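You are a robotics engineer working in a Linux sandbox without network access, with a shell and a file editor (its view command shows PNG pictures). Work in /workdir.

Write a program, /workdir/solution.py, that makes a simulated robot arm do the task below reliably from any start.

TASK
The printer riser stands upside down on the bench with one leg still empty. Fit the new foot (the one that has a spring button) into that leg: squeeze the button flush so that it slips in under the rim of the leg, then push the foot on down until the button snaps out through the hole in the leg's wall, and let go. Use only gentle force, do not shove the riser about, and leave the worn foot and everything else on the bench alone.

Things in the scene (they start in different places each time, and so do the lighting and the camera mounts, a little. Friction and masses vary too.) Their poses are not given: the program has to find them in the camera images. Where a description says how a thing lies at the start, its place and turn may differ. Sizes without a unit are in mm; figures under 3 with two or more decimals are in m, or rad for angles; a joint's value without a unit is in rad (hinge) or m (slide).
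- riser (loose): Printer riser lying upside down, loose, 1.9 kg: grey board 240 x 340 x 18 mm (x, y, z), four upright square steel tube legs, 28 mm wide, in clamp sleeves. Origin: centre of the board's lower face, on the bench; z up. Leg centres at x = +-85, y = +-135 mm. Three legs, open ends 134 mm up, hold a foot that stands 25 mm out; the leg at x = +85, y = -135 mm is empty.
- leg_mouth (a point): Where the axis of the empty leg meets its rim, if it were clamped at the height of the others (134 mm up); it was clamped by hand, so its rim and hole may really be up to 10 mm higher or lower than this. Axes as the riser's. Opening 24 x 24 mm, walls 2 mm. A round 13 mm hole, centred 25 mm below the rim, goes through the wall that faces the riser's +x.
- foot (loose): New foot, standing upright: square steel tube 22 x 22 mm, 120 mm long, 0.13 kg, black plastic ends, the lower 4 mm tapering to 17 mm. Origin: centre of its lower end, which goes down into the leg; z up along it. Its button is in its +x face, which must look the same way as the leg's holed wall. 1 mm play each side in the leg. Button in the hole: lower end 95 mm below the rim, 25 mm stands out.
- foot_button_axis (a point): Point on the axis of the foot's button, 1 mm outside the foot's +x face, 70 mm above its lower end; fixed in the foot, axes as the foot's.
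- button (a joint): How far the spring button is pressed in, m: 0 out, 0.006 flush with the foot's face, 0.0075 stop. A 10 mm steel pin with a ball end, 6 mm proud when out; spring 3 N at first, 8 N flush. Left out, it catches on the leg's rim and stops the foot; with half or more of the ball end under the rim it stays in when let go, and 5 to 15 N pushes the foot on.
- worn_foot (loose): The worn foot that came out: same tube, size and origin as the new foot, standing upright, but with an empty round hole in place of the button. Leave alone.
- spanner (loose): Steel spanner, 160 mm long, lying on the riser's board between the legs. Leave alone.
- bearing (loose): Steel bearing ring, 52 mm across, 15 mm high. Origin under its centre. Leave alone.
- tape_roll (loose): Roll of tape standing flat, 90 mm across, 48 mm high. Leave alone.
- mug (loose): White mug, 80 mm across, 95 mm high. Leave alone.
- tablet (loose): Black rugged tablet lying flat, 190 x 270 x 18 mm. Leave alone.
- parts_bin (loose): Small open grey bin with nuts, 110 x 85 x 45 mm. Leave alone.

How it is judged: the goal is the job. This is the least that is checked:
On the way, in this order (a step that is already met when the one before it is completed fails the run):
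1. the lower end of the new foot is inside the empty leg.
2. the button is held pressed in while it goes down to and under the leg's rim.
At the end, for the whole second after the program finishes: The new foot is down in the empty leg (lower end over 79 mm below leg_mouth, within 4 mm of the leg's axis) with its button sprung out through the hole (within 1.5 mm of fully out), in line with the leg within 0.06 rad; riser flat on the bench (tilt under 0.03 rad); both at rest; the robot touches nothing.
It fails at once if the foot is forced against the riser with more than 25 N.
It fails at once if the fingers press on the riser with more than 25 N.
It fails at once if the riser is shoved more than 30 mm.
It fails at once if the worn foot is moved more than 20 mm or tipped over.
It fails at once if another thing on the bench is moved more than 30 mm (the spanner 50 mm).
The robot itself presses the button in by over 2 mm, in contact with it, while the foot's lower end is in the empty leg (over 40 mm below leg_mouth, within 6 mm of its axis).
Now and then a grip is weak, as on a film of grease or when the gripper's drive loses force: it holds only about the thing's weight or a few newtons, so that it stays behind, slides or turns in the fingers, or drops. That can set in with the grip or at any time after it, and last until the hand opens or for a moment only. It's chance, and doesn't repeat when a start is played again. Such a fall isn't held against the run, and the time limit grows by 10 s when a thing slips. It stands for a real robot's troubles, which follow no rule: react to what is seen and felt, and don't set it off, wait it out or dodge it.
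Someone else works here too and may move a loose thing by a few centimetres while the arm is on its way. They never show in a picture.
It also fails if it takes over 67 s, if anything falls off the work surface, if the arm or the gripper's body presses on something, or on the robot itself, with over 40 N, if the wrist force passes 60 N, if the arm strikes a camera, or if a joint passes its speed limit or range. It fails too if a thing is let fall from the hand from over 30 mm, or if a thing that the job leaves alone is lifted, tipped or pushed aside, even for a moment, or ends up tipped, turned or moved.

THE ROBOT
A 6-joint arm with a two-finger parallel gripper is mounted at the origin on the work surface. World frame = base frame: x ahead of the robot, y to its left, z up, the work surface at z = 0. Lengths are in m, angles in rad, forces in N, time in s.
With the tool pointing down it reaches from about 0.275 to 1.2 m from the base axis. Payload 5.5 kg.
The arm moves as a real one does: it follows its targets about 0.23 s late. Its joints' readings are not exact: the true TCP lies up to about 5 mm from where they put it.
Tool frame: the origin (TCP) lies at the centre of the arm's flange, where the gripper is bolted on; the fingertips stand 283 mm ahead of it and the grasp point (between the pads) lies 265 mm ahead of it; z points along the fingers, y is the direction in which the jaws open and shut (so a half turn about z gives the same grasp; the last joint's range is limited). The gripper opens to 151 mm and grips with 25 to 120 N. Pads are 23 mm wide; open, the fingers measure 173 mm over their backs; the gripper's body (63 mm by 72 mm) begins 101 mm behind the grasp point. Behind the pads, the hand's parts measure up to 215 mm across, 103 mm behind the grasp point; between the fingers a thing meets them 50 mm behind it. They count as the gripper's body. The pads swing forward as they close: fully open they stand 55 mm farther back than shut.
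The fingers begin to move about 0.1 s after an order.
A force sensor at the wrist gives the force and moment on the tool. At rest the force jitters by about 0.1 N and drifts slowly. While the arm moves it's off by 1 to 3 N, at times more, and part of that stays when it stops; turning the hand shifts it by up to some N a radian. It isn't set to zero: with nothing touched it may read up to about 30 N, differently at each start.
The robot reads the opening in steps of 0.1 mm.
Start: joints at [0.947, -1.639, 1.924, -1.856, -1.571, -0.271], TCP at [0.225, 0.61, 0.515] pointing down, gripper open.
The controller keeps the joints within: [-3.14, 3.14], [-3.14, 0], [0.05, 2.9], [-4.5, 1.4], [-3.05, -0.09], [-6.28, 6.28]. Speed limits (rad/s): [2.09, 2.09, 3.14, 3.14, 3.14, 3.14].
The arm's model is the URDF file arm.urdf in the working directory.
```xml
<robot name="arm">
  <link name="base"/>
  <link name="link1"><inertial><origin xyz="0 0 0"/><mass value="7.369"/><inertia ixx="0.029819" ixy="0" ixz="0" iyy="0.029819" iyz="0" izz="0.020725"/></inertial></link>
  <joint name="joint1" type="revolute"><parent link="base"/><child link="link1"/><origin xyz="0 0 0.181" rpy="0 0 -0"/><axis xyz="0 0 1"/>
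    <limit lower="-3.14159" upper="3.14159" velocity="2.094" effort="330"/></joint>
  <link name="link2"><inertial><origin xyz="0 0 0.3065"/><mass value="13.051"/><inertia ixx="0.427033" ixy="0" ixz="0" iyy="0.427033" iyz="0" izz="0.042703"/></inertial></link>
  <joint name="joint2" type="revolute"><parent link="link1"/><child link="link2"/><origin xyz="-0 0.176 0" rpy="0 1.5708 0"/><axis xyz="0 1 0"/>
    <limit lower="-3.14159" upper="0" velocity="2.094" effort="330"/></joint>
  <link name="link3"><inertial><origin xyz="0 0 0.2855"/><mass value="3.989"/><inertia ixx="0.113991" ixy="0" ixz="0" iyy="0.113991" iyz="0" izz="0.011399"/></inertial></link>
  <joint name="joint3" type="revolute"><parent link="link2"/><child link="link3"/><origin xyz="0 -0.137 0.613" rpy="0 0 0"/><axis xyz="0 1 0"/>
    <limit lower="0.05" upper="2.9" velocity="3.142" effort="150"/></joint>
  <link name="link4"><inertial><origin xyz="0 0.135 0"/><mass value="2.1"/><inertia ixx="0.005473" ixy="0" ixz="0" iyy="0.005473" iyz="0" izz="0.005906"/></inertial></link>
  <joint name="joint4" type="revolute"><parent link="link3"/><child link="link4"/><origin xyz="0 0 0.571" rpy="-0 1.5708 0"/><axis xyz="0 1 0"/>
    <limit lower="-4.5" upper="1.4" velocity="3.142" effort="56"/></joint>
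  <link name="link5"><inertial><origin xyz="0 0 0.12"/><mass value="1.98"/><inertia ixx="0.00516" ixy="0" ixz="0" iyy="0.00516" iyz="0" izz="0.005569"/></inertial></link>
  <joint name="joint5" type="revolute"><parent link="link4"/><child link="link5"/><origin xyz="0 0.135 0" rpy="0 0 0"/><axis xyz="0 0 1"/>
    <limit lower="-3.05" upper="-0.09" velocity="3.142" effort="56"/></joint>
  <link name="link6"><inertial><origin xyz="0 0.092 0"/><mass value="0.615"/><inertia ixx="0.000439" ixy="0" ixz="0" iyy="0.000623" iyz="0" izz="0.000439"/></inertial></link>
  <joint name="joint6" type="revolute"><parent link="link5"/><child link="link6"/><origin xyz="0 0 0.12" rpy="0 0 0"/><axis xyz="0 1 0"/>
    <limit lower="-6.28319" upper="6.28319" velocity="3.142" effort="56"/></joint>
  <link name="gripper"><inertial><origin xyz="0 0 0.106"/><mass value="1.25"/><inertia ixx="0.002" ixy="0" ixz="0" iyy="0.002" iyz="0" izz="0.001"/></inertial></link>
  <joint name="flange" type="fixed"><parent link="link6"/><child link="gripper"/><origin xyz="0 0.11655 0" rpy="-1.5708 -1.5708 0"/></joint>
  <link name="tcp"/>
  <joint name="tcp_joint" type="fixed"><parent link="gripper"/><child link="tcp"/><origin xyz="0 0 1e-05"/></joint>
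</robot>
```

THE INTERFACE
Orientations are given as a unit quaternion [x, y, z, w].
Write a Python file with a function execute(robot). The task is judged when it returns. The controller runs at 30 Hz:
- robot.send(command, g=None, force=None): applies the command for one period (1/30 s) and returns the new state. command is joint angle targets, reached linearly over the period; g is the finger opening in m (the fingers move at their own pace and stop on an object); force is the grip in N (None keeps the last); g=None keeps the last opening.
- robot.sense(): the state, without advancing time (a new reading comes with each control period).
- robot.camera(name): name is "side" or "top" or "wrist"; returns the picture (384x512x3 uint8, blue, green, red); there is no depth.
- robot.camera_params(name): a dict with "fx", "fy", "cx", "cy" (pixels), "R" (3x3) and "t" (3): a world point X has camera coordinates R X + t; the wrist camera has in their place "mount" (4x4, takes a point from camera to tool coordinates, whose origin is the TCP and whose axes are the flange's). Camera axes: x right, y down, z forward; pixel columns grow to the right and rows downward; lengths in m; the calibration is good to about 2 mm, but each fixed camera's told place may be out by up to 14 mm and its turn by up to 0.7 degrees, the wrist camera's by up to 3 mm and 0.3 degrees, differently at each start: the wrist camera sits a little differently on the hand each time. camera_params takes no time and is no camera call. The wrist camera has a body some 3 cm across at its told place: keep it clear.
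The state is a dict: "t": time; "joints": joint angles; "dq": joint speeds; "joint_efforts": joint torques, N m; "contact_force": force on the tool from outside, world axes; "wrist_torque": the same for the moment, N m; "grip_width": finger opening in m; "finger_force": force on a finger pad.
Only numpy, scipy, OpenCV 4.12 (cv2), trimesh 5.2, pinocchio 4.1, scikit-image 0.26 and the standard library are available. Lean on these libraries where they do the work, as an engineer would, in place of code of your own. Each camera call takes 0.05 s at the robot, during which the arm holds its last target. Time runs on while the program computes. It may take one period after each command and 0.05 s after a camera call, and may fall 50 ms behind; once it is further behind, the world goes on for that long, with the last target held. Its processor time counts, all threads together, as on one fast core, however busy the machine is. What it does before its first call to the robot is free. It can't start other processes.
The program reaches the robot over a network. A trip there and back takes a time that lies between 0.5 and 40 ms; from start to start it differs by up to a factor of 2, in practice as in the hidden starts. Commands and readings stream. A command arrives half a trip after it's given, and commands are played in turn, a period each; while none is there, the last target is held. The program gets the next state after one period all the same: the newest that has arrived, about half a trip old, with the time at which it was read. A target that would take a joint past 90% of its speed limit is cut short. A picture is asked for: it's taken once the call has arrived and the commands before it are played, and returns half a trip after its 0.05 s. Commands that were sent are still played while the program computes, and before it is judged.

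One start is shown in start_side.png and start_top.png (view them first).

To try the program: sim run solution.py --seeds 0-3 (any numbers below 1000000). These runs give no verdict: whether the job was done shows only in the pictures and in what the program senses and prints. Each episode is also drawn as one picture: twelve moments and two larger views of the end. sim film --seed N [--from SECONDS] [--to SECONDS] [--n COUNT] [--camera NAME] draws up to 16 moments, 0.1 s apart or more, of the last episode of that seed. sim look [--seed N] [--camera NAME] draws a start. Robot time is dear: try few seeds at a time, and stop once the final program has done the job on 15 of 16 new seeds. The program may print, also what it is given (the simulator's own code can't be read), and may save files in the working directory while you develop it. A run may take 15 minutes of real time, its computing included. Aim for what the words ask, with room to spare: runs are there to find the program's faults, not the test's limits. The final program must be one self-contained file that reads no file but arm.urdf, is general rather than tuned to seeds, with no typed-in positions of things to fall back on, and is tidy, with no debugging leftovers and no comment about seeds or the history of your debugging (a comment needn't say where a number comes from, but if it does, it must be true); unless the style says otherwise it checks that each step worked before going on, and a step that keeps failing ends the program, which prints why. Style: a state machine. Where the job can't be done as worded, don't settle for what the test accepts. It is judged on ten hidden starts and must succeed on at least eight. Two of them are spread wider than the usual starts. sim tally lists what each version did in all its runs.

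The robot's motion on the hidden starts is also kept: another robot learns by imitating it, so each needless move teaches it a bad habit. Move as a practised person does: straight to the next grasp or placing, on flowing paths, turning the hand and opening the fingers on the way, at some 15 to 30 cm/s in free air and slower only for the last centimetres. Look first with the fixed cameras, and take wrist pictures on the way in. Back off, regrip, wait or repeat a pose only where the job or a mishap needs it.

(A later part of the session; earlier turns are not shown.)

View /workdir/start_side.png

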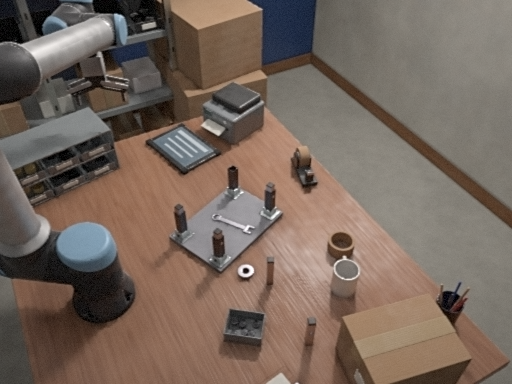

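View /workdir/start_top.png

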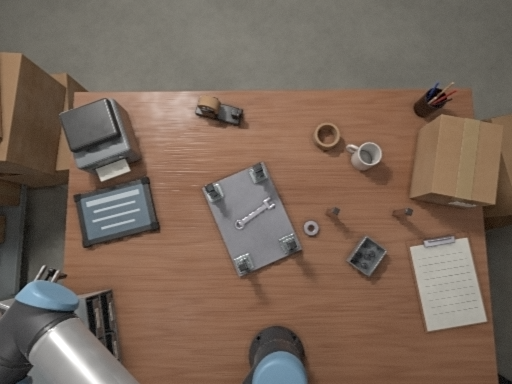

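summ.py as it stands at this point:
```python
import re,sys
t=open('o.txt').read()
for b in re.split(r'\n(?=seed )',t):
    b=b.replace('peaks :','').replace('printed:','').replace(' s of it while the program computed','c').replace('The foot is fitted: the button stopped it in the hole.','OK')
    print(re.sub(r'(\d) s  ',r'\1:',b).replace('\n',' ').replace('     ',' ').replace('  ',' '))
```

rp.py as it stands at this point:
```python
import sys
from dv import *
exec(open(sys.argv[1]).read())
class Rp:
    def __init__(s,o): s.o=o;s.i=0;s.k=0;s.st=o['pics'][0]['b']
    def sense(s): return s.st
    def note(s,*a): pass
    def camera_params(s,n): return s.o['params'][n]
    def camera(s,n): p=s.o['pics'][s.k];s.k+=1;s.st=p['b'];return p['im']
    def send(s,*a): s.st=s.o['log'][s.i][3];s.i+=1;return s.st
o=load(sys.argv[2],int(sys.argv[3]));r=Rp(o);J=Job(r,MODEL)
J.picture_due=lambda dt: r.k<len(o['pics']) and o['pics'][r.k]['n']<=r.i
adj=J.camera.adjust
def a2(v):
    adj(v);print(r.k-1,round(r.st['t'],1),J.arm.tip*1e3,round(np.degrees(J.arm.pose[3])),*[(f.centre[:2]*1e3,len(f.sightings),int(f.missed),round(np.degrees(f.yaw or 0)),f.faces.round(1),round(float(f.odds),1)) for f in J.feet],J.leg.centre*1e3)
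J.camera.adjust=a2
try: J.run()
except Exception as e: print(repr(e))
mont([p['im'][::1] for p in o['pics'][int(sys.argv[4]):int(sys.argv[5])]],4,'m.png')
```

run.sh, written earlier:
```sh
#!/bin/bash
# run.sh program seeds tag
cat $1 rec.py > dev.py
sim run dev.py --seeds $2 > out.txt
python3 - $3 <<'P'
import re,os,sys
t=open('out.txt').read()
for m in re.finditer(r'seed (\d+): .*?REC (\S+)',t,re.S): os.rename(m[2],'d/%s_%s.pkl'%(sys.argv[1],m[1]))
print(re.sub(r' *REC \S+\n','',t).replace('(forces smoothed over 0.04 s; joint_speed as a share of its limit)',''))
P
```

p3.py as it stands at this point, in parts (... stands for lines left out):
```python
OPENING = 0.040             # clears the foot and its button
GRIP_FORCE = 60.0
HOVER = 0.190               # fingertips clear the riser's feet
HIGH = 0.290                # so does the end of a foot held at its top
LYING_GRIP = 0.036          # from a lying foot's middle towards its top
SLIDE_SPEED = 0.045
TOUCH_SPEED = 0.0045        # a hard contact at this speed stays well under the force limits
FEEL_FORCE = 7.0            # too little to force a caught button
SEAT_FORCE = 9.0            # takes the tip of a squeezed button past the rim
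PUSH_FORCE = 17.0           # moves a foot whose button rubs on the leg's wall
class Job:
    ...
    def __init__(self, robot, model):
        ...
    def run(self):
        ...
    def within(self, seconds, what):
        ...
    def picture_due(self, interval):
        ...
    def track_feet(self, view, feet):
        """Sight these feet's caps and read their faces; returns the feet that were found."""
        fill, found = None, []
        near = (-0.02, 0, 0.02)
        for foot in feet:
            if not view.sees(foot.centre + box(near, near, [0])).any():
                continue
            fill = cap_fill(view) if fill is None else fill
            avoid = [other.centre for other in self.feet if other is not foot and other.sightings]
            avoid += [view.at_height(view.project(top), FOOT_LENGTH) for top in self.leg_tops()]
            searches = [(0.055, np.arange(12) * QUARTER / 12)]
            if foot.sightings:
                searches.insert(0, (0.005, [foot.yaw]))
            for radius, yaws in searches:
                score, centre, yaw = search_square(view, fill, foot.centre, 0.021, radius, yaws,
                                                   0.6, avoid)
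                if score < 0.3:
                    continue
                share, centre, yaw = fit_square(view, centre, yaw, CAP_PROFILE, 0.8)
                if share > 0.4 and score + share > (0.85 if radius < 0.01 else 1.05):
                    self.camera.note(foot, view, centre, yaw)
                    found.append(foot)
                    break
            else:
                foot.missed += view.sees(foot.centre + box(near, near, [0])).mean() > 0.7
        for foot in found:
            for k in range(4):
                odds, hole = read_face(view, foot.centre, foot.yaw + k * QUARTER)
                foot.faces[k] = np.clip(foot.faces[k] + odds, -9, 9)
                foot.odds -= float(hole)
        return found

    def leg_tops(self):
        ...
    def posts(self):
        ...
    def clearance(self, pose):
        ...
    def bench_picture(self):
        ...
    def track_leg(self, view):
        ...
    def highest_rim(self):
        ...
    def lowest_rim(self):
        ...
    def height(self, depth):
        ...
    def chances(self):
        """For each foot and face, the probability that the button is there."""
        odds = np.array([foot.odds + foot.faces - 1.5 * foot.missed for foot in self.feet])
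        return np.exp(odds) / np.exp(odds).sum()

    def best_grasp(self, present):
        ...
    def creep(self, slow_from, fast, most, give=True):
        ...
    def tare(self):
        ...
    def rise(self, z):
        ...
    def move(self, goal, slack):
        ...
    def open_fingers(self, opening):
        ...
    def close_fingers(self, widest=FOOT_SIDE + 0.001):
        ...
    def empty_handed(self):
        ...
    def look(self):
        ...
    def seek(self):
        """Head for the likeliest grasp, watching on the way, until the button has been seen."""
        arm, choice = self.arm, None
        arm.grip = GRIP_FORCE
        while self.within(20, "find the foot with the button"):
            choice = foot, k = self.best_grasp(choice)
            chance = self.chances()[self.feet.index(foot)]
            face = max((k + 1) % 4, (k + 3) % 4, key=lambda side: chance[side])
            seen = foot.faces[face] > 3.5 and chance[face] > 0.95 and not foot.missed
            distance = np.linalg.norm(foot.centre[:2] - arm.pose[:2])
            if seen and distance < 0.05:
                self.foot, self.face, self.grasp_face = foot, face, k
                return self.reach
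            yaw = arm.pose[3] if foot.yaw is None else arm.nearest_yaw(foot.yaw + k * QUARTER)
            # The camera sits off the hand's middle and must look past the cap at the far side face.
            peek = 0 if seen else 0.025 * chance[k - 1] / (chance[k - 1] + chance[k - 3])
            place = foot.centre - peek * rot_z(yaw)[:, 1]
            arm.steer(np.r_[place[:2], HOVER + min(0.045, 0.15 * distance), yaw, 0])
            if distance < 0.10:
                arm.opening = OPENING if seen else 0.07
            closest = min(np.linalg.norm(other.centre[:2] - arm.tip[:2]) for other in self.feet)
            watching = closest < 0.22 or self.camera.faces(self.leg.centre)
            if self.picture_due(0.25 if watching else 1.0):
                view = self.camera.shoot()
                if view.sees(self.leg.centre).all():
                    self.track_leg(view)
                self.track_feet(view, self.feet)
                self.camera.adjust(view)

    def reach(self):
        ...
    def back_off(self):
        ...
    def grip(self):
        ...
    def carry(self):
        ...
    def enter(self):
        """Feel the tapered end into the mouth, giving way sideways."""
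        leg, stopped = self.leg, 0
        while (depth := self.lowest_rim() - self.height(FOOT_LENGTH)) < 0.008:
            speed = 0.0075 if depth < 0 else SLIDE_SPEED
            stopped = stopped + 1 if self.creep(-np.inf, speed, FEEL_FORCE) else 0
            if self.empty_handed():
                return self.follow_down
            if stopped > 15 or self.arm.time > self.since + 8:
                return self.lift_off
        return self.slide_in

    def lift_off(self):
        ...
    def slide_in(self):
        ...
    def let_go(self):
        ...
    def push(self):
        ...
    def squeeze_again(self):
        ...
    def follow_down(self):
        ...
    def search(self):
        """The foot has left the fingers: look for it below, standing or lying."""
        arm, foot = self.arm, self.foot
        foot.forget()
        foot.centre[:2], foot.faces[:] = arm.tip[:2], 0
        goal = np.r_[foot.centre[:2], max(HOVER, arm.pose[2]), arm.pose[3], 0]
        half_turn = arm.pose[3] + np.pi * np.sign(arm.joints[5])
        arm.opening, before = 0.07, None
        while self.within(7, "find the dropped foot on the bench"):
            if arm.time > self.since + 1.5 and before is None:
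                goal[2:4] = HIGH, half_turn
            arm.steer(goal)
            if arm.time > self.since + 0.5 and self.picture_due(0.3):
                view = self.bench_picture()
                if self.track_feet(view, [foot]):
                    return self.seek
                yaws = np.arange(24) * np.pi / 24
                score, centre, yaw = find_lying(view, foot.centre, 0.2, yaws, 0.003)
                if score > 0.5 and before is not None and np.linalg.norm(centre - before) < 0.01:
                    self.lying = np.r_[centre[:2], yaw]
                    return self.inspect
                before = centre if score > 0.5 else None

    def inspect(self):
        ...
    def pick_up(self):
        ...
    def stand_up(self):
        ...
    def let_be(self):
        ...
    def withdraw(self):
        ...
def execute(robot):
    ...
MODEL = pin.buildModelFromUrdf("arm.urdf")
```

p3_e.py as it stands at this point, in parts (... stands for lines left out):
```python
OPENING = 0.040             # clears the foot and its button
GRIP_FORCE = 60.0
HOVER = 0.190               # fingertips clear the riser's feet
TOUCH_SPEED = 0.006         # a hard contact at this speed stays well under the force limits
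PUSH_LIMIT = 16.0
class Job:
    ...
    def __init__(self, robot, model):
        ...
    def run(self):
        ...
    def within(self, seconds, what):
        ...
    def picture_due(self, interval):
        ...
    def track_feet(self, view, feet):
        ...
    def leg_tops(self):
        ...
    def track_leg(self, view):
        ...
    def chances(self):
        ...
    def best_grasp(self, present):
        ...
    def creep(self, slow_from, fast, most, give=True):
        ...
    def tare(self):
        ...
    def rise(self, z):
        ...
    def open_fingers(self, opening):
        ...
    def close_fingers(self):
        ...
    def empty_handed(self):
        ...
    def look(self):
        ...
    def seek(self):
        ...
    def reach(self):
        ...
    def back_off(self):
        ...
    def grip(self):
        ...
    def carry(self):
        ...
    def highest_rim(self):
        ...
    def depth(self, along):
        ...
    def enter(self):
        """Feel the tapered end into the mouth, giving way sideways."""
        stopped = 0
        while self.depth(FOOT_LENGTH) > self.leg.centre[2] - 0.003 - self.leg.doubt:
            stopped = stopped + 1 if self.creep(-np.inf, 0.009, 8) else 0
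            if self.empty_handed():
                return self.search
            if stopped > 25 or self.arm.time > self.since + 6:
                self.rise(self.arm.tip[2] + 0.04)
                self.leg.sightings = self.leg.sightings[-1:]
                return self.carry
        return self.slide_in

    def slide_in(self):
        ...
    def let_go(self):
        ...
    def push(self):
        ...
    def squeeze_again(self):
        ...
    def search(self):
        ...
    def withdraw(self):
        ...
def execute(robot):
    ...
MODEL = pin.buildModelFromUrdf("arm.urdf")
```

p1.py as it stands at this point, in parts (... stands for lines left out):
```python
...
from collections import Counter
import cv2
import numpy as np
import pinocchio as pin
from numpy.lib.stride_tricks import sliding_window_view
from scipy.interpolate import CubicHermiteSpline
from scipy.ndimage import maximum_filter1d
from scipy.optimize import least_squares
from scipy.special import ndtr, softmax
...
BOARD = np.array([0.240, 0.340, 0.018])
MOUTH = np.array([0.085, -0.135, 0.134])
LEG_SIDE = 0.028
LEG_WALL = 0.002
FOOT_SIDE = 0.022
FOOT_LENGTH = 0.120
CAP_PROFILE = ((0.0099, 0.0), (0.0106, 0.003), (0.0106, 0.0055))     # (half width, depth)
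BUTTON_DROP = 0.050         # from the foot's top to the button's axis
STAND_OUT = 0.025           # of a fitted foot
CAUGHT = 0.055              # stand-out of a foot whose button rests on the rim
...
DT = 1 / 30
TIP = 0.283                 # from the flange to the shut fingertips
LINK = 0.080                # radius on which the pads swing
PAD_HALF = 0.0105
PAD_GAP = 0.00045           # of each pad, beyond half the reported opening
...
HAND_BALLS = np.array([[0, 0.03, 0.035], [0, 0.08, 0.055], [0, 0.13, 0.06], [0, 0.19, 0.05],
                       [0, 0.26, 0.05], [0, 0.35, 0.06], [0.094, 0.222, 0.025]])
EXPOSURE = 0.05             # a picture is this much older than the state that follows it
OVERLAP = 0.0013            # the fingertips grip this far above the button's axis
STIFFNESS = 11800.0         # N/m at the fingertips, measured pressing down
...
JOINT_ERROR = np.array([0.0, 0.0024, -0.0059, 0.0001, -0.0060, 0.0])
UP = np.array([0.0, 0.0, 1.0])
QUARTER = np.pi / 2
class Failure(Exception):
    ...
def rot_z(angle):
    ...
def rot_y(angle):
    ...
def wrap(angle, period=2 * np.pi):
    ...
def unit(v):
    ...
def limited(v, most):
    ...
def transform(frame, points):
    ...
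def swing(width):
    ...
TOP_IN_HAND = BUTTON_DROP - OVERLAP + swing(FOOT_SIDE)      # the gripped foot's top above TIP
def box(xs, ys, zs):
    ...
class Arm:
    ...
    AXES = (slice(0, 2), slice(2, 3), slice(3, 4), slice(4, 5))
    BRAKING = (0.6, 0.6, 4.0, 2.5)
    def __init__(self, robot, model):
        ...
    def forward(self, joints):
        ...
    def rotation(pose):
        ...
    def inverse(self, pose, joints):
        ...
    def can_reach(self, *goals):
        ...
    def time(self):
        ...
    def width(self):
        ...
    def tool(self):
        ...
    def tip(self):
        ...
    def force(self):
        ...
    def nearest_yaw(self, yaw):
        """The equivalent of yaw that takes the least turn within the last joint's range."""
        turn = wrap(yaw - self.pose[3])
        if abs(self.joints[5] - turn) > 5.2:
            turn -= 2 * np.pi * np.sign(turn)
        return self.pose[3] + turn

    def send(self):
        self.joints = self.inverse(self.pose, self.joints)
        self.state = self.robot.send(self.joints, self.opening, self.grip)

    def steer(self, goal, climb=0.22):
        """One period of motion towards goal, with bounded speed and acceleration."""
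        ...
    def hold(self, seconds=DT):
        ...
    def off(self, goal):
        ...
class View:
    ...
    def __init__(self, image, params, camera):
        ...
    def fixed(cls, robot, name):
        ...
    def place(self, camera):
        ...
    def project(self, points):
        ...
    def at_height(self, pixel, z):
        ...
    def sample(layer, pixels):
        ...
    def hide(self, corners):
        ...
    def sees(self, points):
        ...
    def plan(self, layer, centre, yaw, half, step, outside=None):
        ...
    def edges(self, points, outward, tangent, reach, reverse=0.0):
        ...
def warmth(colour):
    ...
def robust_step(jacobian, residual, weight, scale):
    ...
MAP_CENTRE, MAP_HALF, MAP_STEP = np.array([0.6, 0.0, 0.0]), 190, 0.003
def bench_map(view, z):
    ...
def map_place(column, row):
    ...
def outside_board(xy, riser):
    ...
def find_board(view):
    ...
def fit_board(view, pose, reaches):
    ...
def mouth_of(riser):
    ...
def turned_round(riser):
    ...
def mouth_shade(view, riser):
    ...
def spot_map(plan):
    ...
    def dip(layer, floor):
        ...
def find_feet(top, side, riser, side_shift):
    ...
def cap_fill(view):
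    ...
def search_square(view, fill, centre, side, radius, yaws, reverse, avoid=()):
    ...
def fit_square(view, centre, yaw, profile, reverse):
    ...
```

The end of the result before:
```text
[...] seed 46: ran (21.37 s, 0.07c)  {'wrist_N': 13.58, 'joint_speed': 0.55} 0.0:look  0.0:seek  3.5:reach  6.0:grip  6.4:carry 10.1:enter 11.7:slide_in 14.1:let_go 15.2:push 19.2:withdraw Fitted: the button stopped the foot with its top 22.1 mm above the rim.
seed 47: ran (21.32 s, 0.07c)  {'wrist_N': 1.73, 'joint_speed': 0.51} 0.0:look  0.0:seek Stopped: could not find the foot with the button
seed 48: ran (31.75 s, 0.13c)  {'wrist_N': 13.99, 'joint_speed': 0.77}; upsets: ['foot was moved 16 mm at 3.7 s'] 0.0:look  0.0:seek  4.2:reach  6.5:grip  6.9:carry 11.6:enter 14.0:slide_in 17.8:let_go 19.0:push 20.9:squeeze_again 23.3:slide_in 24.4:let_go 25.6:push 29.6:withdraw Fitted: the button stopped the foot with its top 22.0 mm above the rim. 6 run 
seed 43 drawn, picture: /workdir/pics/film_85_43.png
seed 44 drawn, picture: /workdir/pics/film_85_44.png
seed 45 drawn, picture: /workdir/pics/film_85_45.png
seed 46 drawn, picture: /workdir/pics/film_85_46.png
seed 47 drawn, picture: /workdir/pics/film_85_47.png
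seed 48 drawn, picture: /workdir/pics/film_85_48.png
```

```bash
cd /workdir && cp solution.py v.py && ./run.sh v.py 47 l | grep -v drawn > o.txt; python3 summ.py; python3 rp.py v.py l 47 0 16 | cut -c1-260 | head -40
```

View /workdir/pics/film_85_47.png

```text
seed 47: ran (21.32 s, 0.07c)  {'wrist_N': 1.73, 'joint_speed': 0.51} 0.0:look  0.0:seek Stopped: could not find the foot with the button 1 run 
  0.1 s  look
  0.1 s  seek
2 0.3 [228.54 611.3  234.65] 70 (array([ 438.31, -308.56]), 0, 0, 0, array([0., 0., 0., 0.]), 0.0) (array([ 519.31, -278.56]), 0, 0, 0, array([0., 0., 0., 0.]), 0.0) [590.13 224.93 134.  ]
3 1.4 [295.19 418.53 235.59] 70 (array([ 438.31, -308.56]), 0, 0, 0, array([0., 0., 0., 0.]), 0.0) (array([ 519.31, -278.56]), 0, 0, 0, array([0., 0., 0., 0.]), 0.0) [590.13 224.93 134.  ]
4 2.5 [384.2  156.15 235.08] 70 (array([ 438.31, -308.56]), 0, 0, 0, array([0., 0., 0., 0.]), 0.0) (array([ 519.31, -278.56]), 0, 0, 0, array([0., 0., 0., 0.]), 0.0) [590.13 224.93 134.  ]
5 3.5 [467.62 -90.97 221.53] 70 (array([ 438.31, -308.56]), 0, 0, 0, array([0., 0., 0., 0.]), 0.0) (array([ 519.31, -278.56]), 0, 0, 0, array([0., 0., 0., 0.]), 0.0) [590.13 224.93 134.  ]
6 3.8 [ 492.7  -166.61  209.85] 70 (array([ 510.94, -294.17]), 1, 0, 65, array([-2.5, -2.5,  0. ,  0. ]), 0.0) (array([ 519.31, -278.56]), 0, 1, 0, array([0., 0., 0., 0.]), 0.0) [590.13 224.93 134.  ]
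7 4.1 [ 513.79 -235.55  200.5 ] 65 (array([ 511.5 , -292.95]), 2, 0, 72, array([-5. , -5. ,  0. , -1.8]), 0.0) (array([ 519.31, -278.56]), 0, 2, 0, array([0., 0., 0., 0.]), 0.0) [590.13 224.93 134.  ]
8 4.5 [ 519.83 -291.57  193.24] 51 (array([ 512.34, -291.68]), 3, 0, 73, array([-7.5, -6.1,  0. , -4.3]), 0.0) (array([ 519.31, -278.56]), 0, 3, 0, array([0., 0., 0., 0.]), 0.0) [590.13 224.93 134.  ]
9 4.8 [ 507.02 -313.78  193.49] 23 (array([ 512.69, -291.09]), 4, 0, 74, array([-9. , -6.1,  0. , -6.8]), 0.0) (array([ 519.31, -278.56]), 0, 4, 0, array([0., 0., 0., 0.]), 0.0) [590.13 224.93 134.  ]
10 5.1 [ 505.65 -315.1   193.74] -3 (array([ 512.98, -290.67]), 5, 0, 74, array([-9. , -6.1,  0. , -9. ]), 0.0) (array([ 519.31, -278.56]), 0, 5, 0, array([0., 0., 0., 0.]), 0.0) [590.13 224.93 134.  ]
11 5.5 [ 505.86 -314.75  193.76] -16 (array([ 513.05, -290.48]), 6, 0, 74, array([-9. , -6.1, -1.7, -9. ]), -1.0) (array([ 519.31, -278.56]), 0, 6, 0, array([0., 0., 0., 0.]), 0.0) [590.13 224.93 134.  ]
12 5.8 [ 505.95 -314.5   193.75] -16 (array([ 512.86, -290.21]), 7, 0, 73, array([-9. , -6.1, -4.2, -9. ]), -2.0) (array([ 519.31, -278.56]), 0, 7, 0, array([0., 0., 0., 0.]), 0.0) [590.13 224.93 134.  ]
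13 6.1 [ 505.79 -314.08  193.73] -17 (array([ 512.7, -290.2]), 8, 0, 73, array([-9. , -6.1, -6.7, -9. ]), -3.0) (array([ 519.31, -278.56]), 0, 8, 0, array([0., 0., 0., 0.]), 0.0) [590.13 224.93 134.  ]
14 6.5 [ 505.9  -312.47  193.51] -17 (array([ 512.59, -290.13]), 9, 0, 73, array([-9. , -6.1, -9. , -9. ]), -4.0) (array([ 519.31, -278.56]), 0, 9, 0, array([0., 0., 0., 0.]), 0.0) [590.13 224.93 134.  ]
15 6.8 [ 509.03 -303.92  192.49] -3 (array([ 512.57, -289.78]), 10, 0, 73, array([-9. , -6.1, -9. , -9. ]), -5.0) (array([ 519.31, -278.56]), 0, 10, 0, array([0., 0., 0., 0.]), 0.0) [590.13 224.93 134.  ]
16 7.2 [ 513.44 -291.39  190.42] 24 (array([ 512.58, -289.66]), 11, 0, 74, array([-9. , -6.1, -9. , -9. ]), -6.0) (array([ 519.31, -278.56]), 0, 11, 0, array([0., 0., 0., 0.]), 0.0) [590.13 224.93 134.  ]
17 7.5 [ 513.86 -290.13  190.22] 52 (array([ 512.65, -289.77]), 12, 0, 74, array([-9. , -6.1, -9. , -9. ]), -6.0) (array([ 519.31, -278.56]), 0, 12, 0, array([0., 0., 0., 0.]), 0.0) [590.13 224.93 134.  ]
18 7.8 [ 513.94 -290.13  190.21] 71 (array([ 512.75, -289.81]), 13, 0, 75, array([-9. , -6.1, -9. , -9. ]), -6.0) (array([ 519.31, -278.56]), 0, 13, 0, array([0., 0., 0., 0.]), 0.0) [590.13 224.93 134.  ]
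19 8.2 [ 514.03 -290.16  190.2 ] 75 (array([ 512.8 , -289.78]), 14, 0, 75, array([-9. , -8.6, -9. , -9. ]), -6.0) (array([ 519.31, -278.56]), 0, 14, 0, array([0., 0., 0., 0.]), 0.0) [590.13 224.93 134.  ]
20 8.5 [ 519.12 -291.53  190.86] 75 (array([ 512.98, -289.79]), 15, 0, 75, array([-9., -9., -9., -9.]), -6.0) (array([ 519.31, -278.56]), 0, 15, 0, array([0., 0., 0., 0.]), 0.0) [590.13 224.93 134.  ]
21 8.8 [ 524.22 -292.91  191.72] 75 (array([ 513.11, -289.61]), 16, 0, 75, array([-9., -9., -9., -9.]), -6.0) (array([ 519.31, -278.56]), 0, 16, 0, array([0., 0., 0., 0.]), 0.0) [590.13 224.93 134.  ]
22 9.2 [ 525.08 -292.97  191.86] 75 (array([ 513.03, -289.59]), 17, 0, 74, array([-9., -9., -9., -9.]), -6.0) (array([ 519.31, -278.56]), 0, 17, 0, array([0., 0., 0., 0.]), 0.0) [590.13 224.93 134.  ]
23 9.5 [ 525.08 -292.95  191.87] 74 (array([ 512.98, -289.6 ]), 18, 0, 75, array([-9., -9., -9., -9.]), -6.0) (array([ 519.31, -278.56]), 0, 18, 0, array([0., 0., 0., 0.]), 0.0) [590.13 224.93 134.  ]
24 9.8 [ 525.03 -292.93  191.87] 75 (array([ 512.95, -289.61]), 19, 0, 75, array([-9., -9., -9., -9.]), -6.0) (array([ 519.31, -278.56]), 0, 19, 0, array([0., 0., 0., 0.]), 0.0) [590.13 224.93 134.  ]
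25 10.2 [ 525.01 -292.9   191.88] 75 (array([ 512.93, -289.61]), 20, 0, 75, array([-9., -9., -9., -9.]), -6.0) (array([ 519.31, -278.56]), 0, 20, 0, array([0., 0., 0., 0.]), 0.0) [590.13 224.93 134.  ]
26 10.5 [ 525.   -292.89  191.88] 75 (array([ 512.95, -289.62]), 21, 0, 75, array([-9., -9., -9., -9.]), -6.0) (array([ 519.31, -278.56]), 0, 21, 0, array([0., 0., 0., 0.]), 0.0) [590.13 224.93 134.  ]
27 10.9 [ 525.   -292.9   191.87] 75 (array([ 512.94, -289.62]), 22, 0, 75, array([-9., -9., -9., -9.]), -6.0) (array([ 519.31, -278.56]), 0, 22, 0, array([0., 0., 0., 0.]), 0.0) [590.13 224.93 134.  ]
28 11.2 [ 524.99 -292.92  191.87] 75 (array([ 512.93, -289.62]), 23, 0, 75, array([-9., -9., -9., -9.]), -6.0) (array([ 519.31, -278.56]), 0, 23, 0, array([0., 0., 0., 0.]), 0.0) [590.13 224.93 134.  ]
29 11.5 [ 525.   -292.9   191.88] 75 (array([ 512.92, -289.62]), 24, 0, 75, array([-9., -9., -9., -9.]), -6.0) (array([ 519.31, -278.56]), 0, 24, 0, array([0., 0., 0., 0.]), 0.0) [590.13 224.93 134.  ]
30 11.9 [ 524.98 -292.91  191.88] 75 (array([ 512.92, -289.63]), 25, 0, 75, array([-9., -9., -9., -9.]), -6.0) (array([ 519.31, -278.56]), 0, 25, 0, array([0., 0., 0., 0.]), 0.0) [590.13 224.93 134.  ]
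31 12.2 [ 524.98 -292.92  191.87] 75 (array([ 512.93, -289.63]), 26, 0, 75, array([-9., -9., -9., -9.]), -6.0) (array([ 519.31, -278.56]), 0, 26, 0, array([0., 0., 0., 0.]), 0.0) [590.13 224.93 134.  ]
32 12.5 [ 524.98 -292.93  191.88] 75 (array([ 512.92, -289.63]), 27, 0, 75, array([-9., -9., -9., -9.]), -6.0) (array([ 519.31, -278.56]), 0, 27, 0, array([0., 0., 0., 0.]), 0.0) [590.13 224.93 134.  ]
33 12.9 [ 524.98 -292.92  191.87] 75 (array([ 512.92, -289.64]), 28, 0, 75, array([-9., -9., -9., -9.]), -6.0) (array([ 519.31, -278.56]), 0, 28, 0, array([0., 0., 0., 0.]), 0.0) [590.13 224.93 134.  ]
34 13.2 [ 524.98 -292.93  191.87] 75 (array([ 512.91, -289.64]), 29, 0, 75, array([-9., -9., -9., -9.]), -6.0) (array([ 519.31, -278.56]), 0, 29, 0, array([0., 0., 0., 0.]), 0.0) [590.13 224.93 134.  ]
35 13.6 [ 524.97 -292.93  191.88] 75 (array([ 512.91, -289.65]), 30, 0, 75, array([-9., -9., -9., -9.]), -6.0) (array([ 519.31, -278.56]), 0, 30, 0, array([0., 0., 0., 0.]), 0.0) [590.13 224.93 134.  ]
36 13.9 [ 524.97 -292.94  191.88] 75 (array([ 512.89, -289.65]), 31, 0, 75, array([-9., -9., -9., -9.]), -6.0) (array([ 519.31, -278.56]), 0, 31, 0, array([0., 0., 0., 0.]), 0.0) [590.13 224.93 134.  ]
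37 14.2 [ 524.95 -292.95  191.88] 75 (array([ 512.88, -289.65]), 32, 0, 75, array([-9., -9., -9., -9.]), -6.0) (array([ 519.31, -278.56]), 0, 32, 0, array([0., 0., 0., 0.]), 0.0) [590.13 224.93 134.  ]
38 14.6 [ 524.93 -292.97  191.88] 75 (array([ 512.87, -289.65]), 33, 0, 74, array([-9., -9., -9., -9.]), -6.0) (array([ 519.31, -278.56]), 0, 33, 0, array([0., 0., 0., 0.]), 0.0) [590.13 224.93 134.  ]
39 14.9 [ 524.91 -292.99  191.87] 74 (array([ 512.85, -289.66]), 34, 0, 74, array([-9., -9., -9., -9.]), -6.0) (array([ 519.31, -278.56]), 0, 34, 0, array([0., 0., 0., 0.]), 0.0) [590.13 224.93 134.  ]
```

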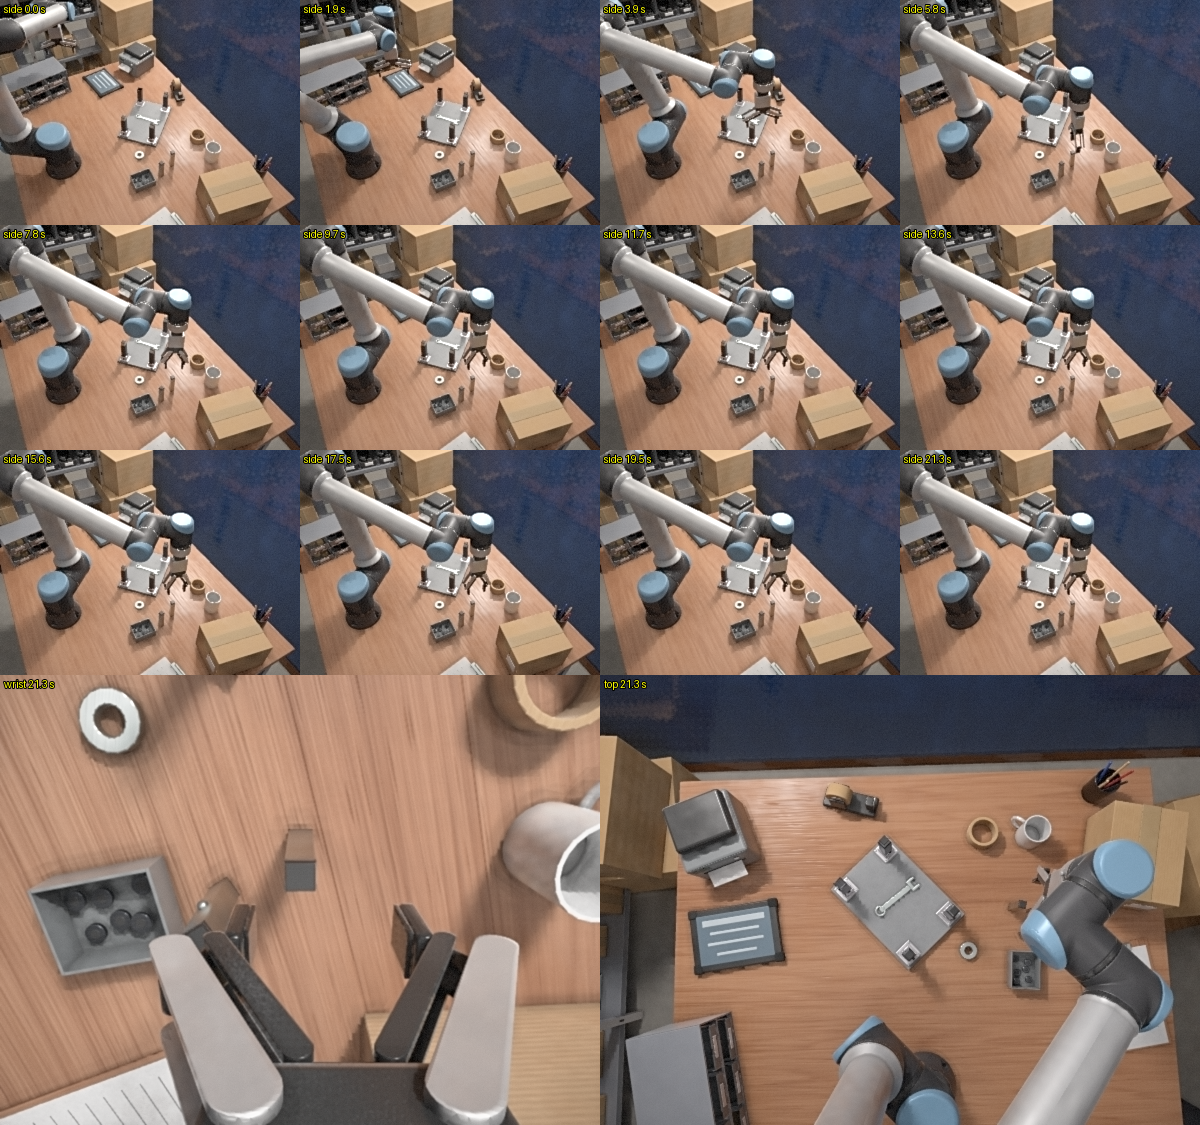

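```bash
cd /workdir && python3 - <<'P'
def edit(fn,pairs):
    s=open(fn).read()
    for a,b in pairs:
        assert a in s,a
        s=s.replace(a,b)
    open(fn,'w').write(s)
edit('p3.py',[('''            if not view.sees(foot.centre + box(near, near, [0])).any():
                continue
''','''            lost = foot is self.foot and foot.missed >= 3
            if foot in found or not (lost or view.sees(foot.centre + box(near, near, [0])).any()):
                continue
'''),('''            searches = [(0.055, np.arange(12) * QUARTER / 12)]
''','''            searches = [(min(0.04 * foot.missed, 0.2) if lost else 0.055, np.arange(12) * QUARTER / 12)]
'''),('''                    self.camera.note(foot, view, centre, yaw)
                    found.append(foot)
''','''                    owner = min((other for other in feet if other is foot or not other.sightings),
                                key=lambda other: np.linalg.norm(other.centre - centre))
                    if np.linalg.norm(owner.centre - centre) > 0.05:
                        owner.faces[:] = 0
                    self.camera.note(owner, view, centre, yaw)
                    found.append(owner)
'''),('''foot.odds + foot.faces - 1.5 * foot.missed for''','''foot.odds + foot.faces - 1.5 * min(foot.missed, 5) for'''),
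('''            choice = foot, k = self.best_grasp(choice)
''','''            choice = foot, k = self.best_grasp(choice)
            self.foot = foot
'''),('self.foot, self.face, self.grasp_face = foot, face, k','self.face, self.grasp_face = face, k'),
('''        arm, choice = self.arm, None
''','''        arm, choice, half_turn = self.arm, None, self.arm.half_turn()
'''),('''            arm.steer(np.r_[place[:2], HOVER + min(0.045, 0.15 * distance), yaw, 0])
''','''            if foot.missed > 4:         # look from higher up, and behind the fingers
                arm.steer(np.r_[place[:2], HIGH, half_turn, 0])
            else:
                arm.steer(np.r_[place[:2], HOVER + min(0.045, 0.15 * distance), yaw, 0])
'''),('''        half_turn = arm.pose[3] + np.pi * np.sign(arm.joints[5])
        arm.opening, before = 0.07, None
''','''        arm.opening, half_turn, before = 0.07, arm.half_turn(), None
'''),('''                if self.track_feet(view, [foot]):
                    return self.seek
''','''                foot.missed = 0
                if self.track_feet(view, [foot]):
                    return self.seek
'''),('''        leg, stopped = self.leg, 0
        while (depth''','''        stopped = 0
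        while (depth''')])
edit('p1.py',[('''    def send(self):''','''    def half_turn(self):
        """The opposite yaw, reached by turning the last joint towards the middle of its range."""
        return self.pose[3] + np.copysign(np.pi, self.joints[5])

    def send(self):''')])
P
cat p1.py p2.py p3.py > v.py; python3 -m pyflakes v.py; ./run.sh v.py 47,44 l | grep -v drawn > o.txt; python3 summ.py; python3 rp.py v.py l 44 2 22 | cut -c1-290 | head -30
```

```text
seed 47: ran (24.1 s, 0.12c)  {'wrist_N': 13.68, 'joint_speed': 0.47} 0.0:look  0.0:seek  5.2:reach  7.5:grip  7.9:carry 12.3:enter 14.9:slide_in 16.9:let_go 17.9:push 21.9:withdraw Fitted: the button stopped the foot with its top 22.1 mm above the rim.
seed 44: ran (25.21 s, 0.16c)  {'wrist_N': 13.82, 'joint_speed': 0.4} 0.0:look  0.0:seek  5.7:reach  7.4:grip  7.8:carry 11.2:enter 13.8:slide_in 18.0:let_go 19.1:push 23.1:withdraw Fitted: the button stopped the foot with its top 22.1 mm above the rim. 2 run 
  0.1 s  look
  0.1 s  seek
2 0.3 [228.55 611.3  234.65] 70 (array([ 454.55, -202.26]), 0, 0, 0, array([0., 0., 0., 0.]), 0.0) (array([ 571.55, -211.26]), 0, 0, 0, array([0., 0., 0., 0.]), 0.0) [472.82  18.72 134.  ]
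3 1.4 [286.82 415.79 235.65] 70 (array([ 454.55, -202.26]), 0, 0, 0, array([0., 0., 0., 0.]), 0.0) (array([ 571.55, -211.26]), 0, 0, 0, array([0., 0., 0., 0.]), 0.0) [472.82  18.72 134.  ]
4 2.4 [356.63 176.51 235.14] 70 (array([ 454.55, -202.26]), 0, 0, 0, array([0., 0., 0., 0.]), 0.0) (array([ 571.55, -211.26]), 0, 0, 0, array([0., 0., 0., 0.]), 0.0) [472.82  18.72 134.  ]
5 2.7 [377.82 102.4  234.75] 70 (array([ 454.55, -202.26]), 0, 0, 0, array([0., 0., 0., 0.]), 0.0) (array([ 571.55, -211.26]), 0, 0, 0, array([0., 0., 0., 0.]), 0.0) [464.22  20.87 134.  ]
6 3.0 [398.62  30.72 227.81] 70 (array([ 454.55, -202.26]), 0, 0, 0, array([0., 0., 0., 0.]), 0.0) (array([ 571.55, -211.26]), 0, 0, 0, array([0., 0., 0., 0.]), 0.0) [465.02  19.66 132.17]
7 3.4 [419.37 -40.94 217.08] 70 (array([ 454.55, -202.26]), 0, 0, 0, array([0., 0., 0., 0.]), 0.0) (array([ 571.55, -211.26]), 0, 0, 0, array([0., 0., 0., 0.]), 0.0) [466.4   17.62 128.31]
8 3.7 [ 440.06 -112.63  206.07] 70 (array([ 448.3 , -203.71]), 1, 0, 10, array([-2.5, -2.4,  0. ,  0. ]), 0.0) (array([ 571.55, -211.26]), 0, 0, 0, array([0., 0., 0., 0.]), 0.0) [466.4   17.62 128.31]
9 4.0 [ 460.03 -167.24  201.3 ] 70 (array([ 449.38, -204.55]), 2, 0, 8, array([-4.9, -4.6,  0. ,  0. ]), 0.0) (array([ 568.31, -215.88]), 1, 0, 19, array([ 0. , -2.5, -2.5,  0. ]), 0.0) [466.39  17.55 128.34]
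10 4.4 [ 494.26 -203.92  201.12] 83 (array([ 450.09, -203.3 ]), 3, 0, 9, array([-7.1, -6.7,  0. ,  0. ]), 0.0) (array([ 568.54, -213.8 ]), 2, 0, 21, array([-1.1, -4.8, -4.9,  0. ]), 0.0) [466.66  18.04 128.31]
11 4.7 [ 492.35 -218.16  197.53] 98 (array([ 449.45, -202.09]), 4, 0, 9, array([-9. , -8.7,  0. ,  0. ]), 0.0) (array([ 568.01, -212.52]), 3, 0, 21, array([-1.1, -7. , -7.3,  0. ]), 0.0) [466.65  18.28 128.2 ]
12 5.0 [ 460.85 -207.53  192.65] 99 (array([ 449.23, -201.18]), 5, 0, 9, array([-9. , -9. , -0.7,  0. ]), 0.0) (array([ 567.54, -211.99]), 4, 0, 21, array([-1.1, -9. , -9. ,  0. ]), 0.0) [466.58  18.44 128.03]
13 5.4 [ 450.03 -201.75  190.23] 99 (array([ 448.75, -200.88]), 6, 0, 9, array([-9. , -9. ,  1.7,  0. ]), 0.0) (array([ 567.71, -212.06]), 5, 0, 21, array([-1.1, -9. , -9. ,  0. ]), 0.0) [466.57  18.61 127.91]
14 5.7 [ 448.91 -200.98  190.02] 99 (array([ 448.94, -200.95]), 7, 0, 10, array([-9. , -9. ,  4.7,  0. ]), 0.0) (array([ 567.82, -212.08]), 6, 0, 21, array([-1.1, -9. , -9. ,  0. ]), 0.0) [466.64  18.73 127.81]
  5.7 s  reach
15 6.0 [ 447.69 -201.49  178.78] 100 (array([ 448.93, -200.57]), 8, 0, 9, array([-9. , -9. ,  7.7,  0. ]), 0.0) (array([ 567.78, -212.07]), 6, 0, 21, array([-1.1, -9. , -9. ,  0. ]), 0.0) [466.62  18.75 127.78]
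16 6.4 [ 447.22 -201.18  137.34] 99 (array([ 449.07, -200.07]), 9, 0, 9, array([-9., -9.,  9.,  0.]), 0.0) (array([ 567.89, -211.97]), 6, 0, 21, array([-1.1, -9. , -9. ,  0. ]), 0.0) [466.78  18.81 127.74]
  7.4 s  grip
  7.8 s  carry
18 8.2 [ 446.97 -200.28   95.21] 99 (array([ 449.07, -200.07]), 9, 0, 9, array([-9., -9.,  9.,  0.]), 0.0) (array([ 567.89, -211.97]), 6, 0, 21, array([-1.1, -9. , -9. ,  0. ]), 0.0) [466.78  18.81 127.74]
19 8.7 [ 448.6  -193.9   175.96] 110 (array([ 449.07, -200.07]), 9, 0, 9, array([-9., -9.,  9.,  0.]), 0.0) (array([ 567.89, -211.97]), 6, 0, 21, array([-1.1, -9. , -9. ,  0. ]), 0.0) [466.78  18.81 127.74]
20 9.1 [ 460.04 -123.74  241.75] 147 (array([ 449.07, -200.07]), 9, 0, 9, array([-9., -9.,  9.,  0.]), 0.0) (array([ 567.89, -211.97]), 6, 0, 21, array([-1.1, -9. , -9. ,  0. ]), 0.0) [466.78  18.81 127.74]
21 9.4 [473.06 -58.98 258.44] 171 (array([ 448.96, -200.06]), 9, 0, 9, array([-9., -9.,  9.,  0.]), 0.0) (array([ 567.68, -211.93]), 6, 0, 21, array([-1.1, -9. , -9. ,  0. ]), 0.0) [465.65  22.15 134.45]
22 9.7 [481.88   0.04 260.16] 195 (array([ 448.93, -200.02]), 9, 0, 9, array([-9., -9.,  9.,  0.]), 0.0) (array([ 567.63, -211.84]), 6, 0, 21, array([-1.1, -9. , -9. ,  0. ]), 0.0) [465.04  22.85 135.89]
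23 10.0 [480.85  26.56 260.25] 210 (array([ 448.97, -200.06]), 9, 0, 9, array([-9., -9.,  9.,  0.]), 0.0) (array([ 567.7 , -211.93]), 6, 0, 21, array([-1.1, -9. , -9. ,  0. ]), 0.0) [465.16  22.31 135.22]
24 10.3 [480.28  32.95 260.25] 216 (array([ 449.  , -200.09]), 9, 0, 9, array([-9., -9.,  9.,  0.]), 0.0) (array([ 567.75, -211.98]), 6, 0, 21, array([-1.1, -9. , -9. ,  0. ]), 0.0) [465.41  21.85 134.6 ]
25 10.6 [479.07  31.78 253.01] 216 (array([ 448.99, -200.11]), 9, 0, 9, array([-9., -9.,  9.,  0.]), 0.0) (array([ 567.73, -212.  ]), 6, 0, 21, array([-1.1, -9. , -9. ,  0. ]), 0.0) [465.41  21.54 133.96]
26 11.0 [469.88  24.79 225.67] 215 (array([ 448.99, -200.11]), 9, 0, 9, array([-9., -9.,  9.,  0.]), 0.0) (array([ 567.73, -212.01]), 6, 0, 21, array([-1.1, -9. , -9. ,  0. ]), 0.0) [465.41  21.54 133.98]
 11.2 s  enter
```

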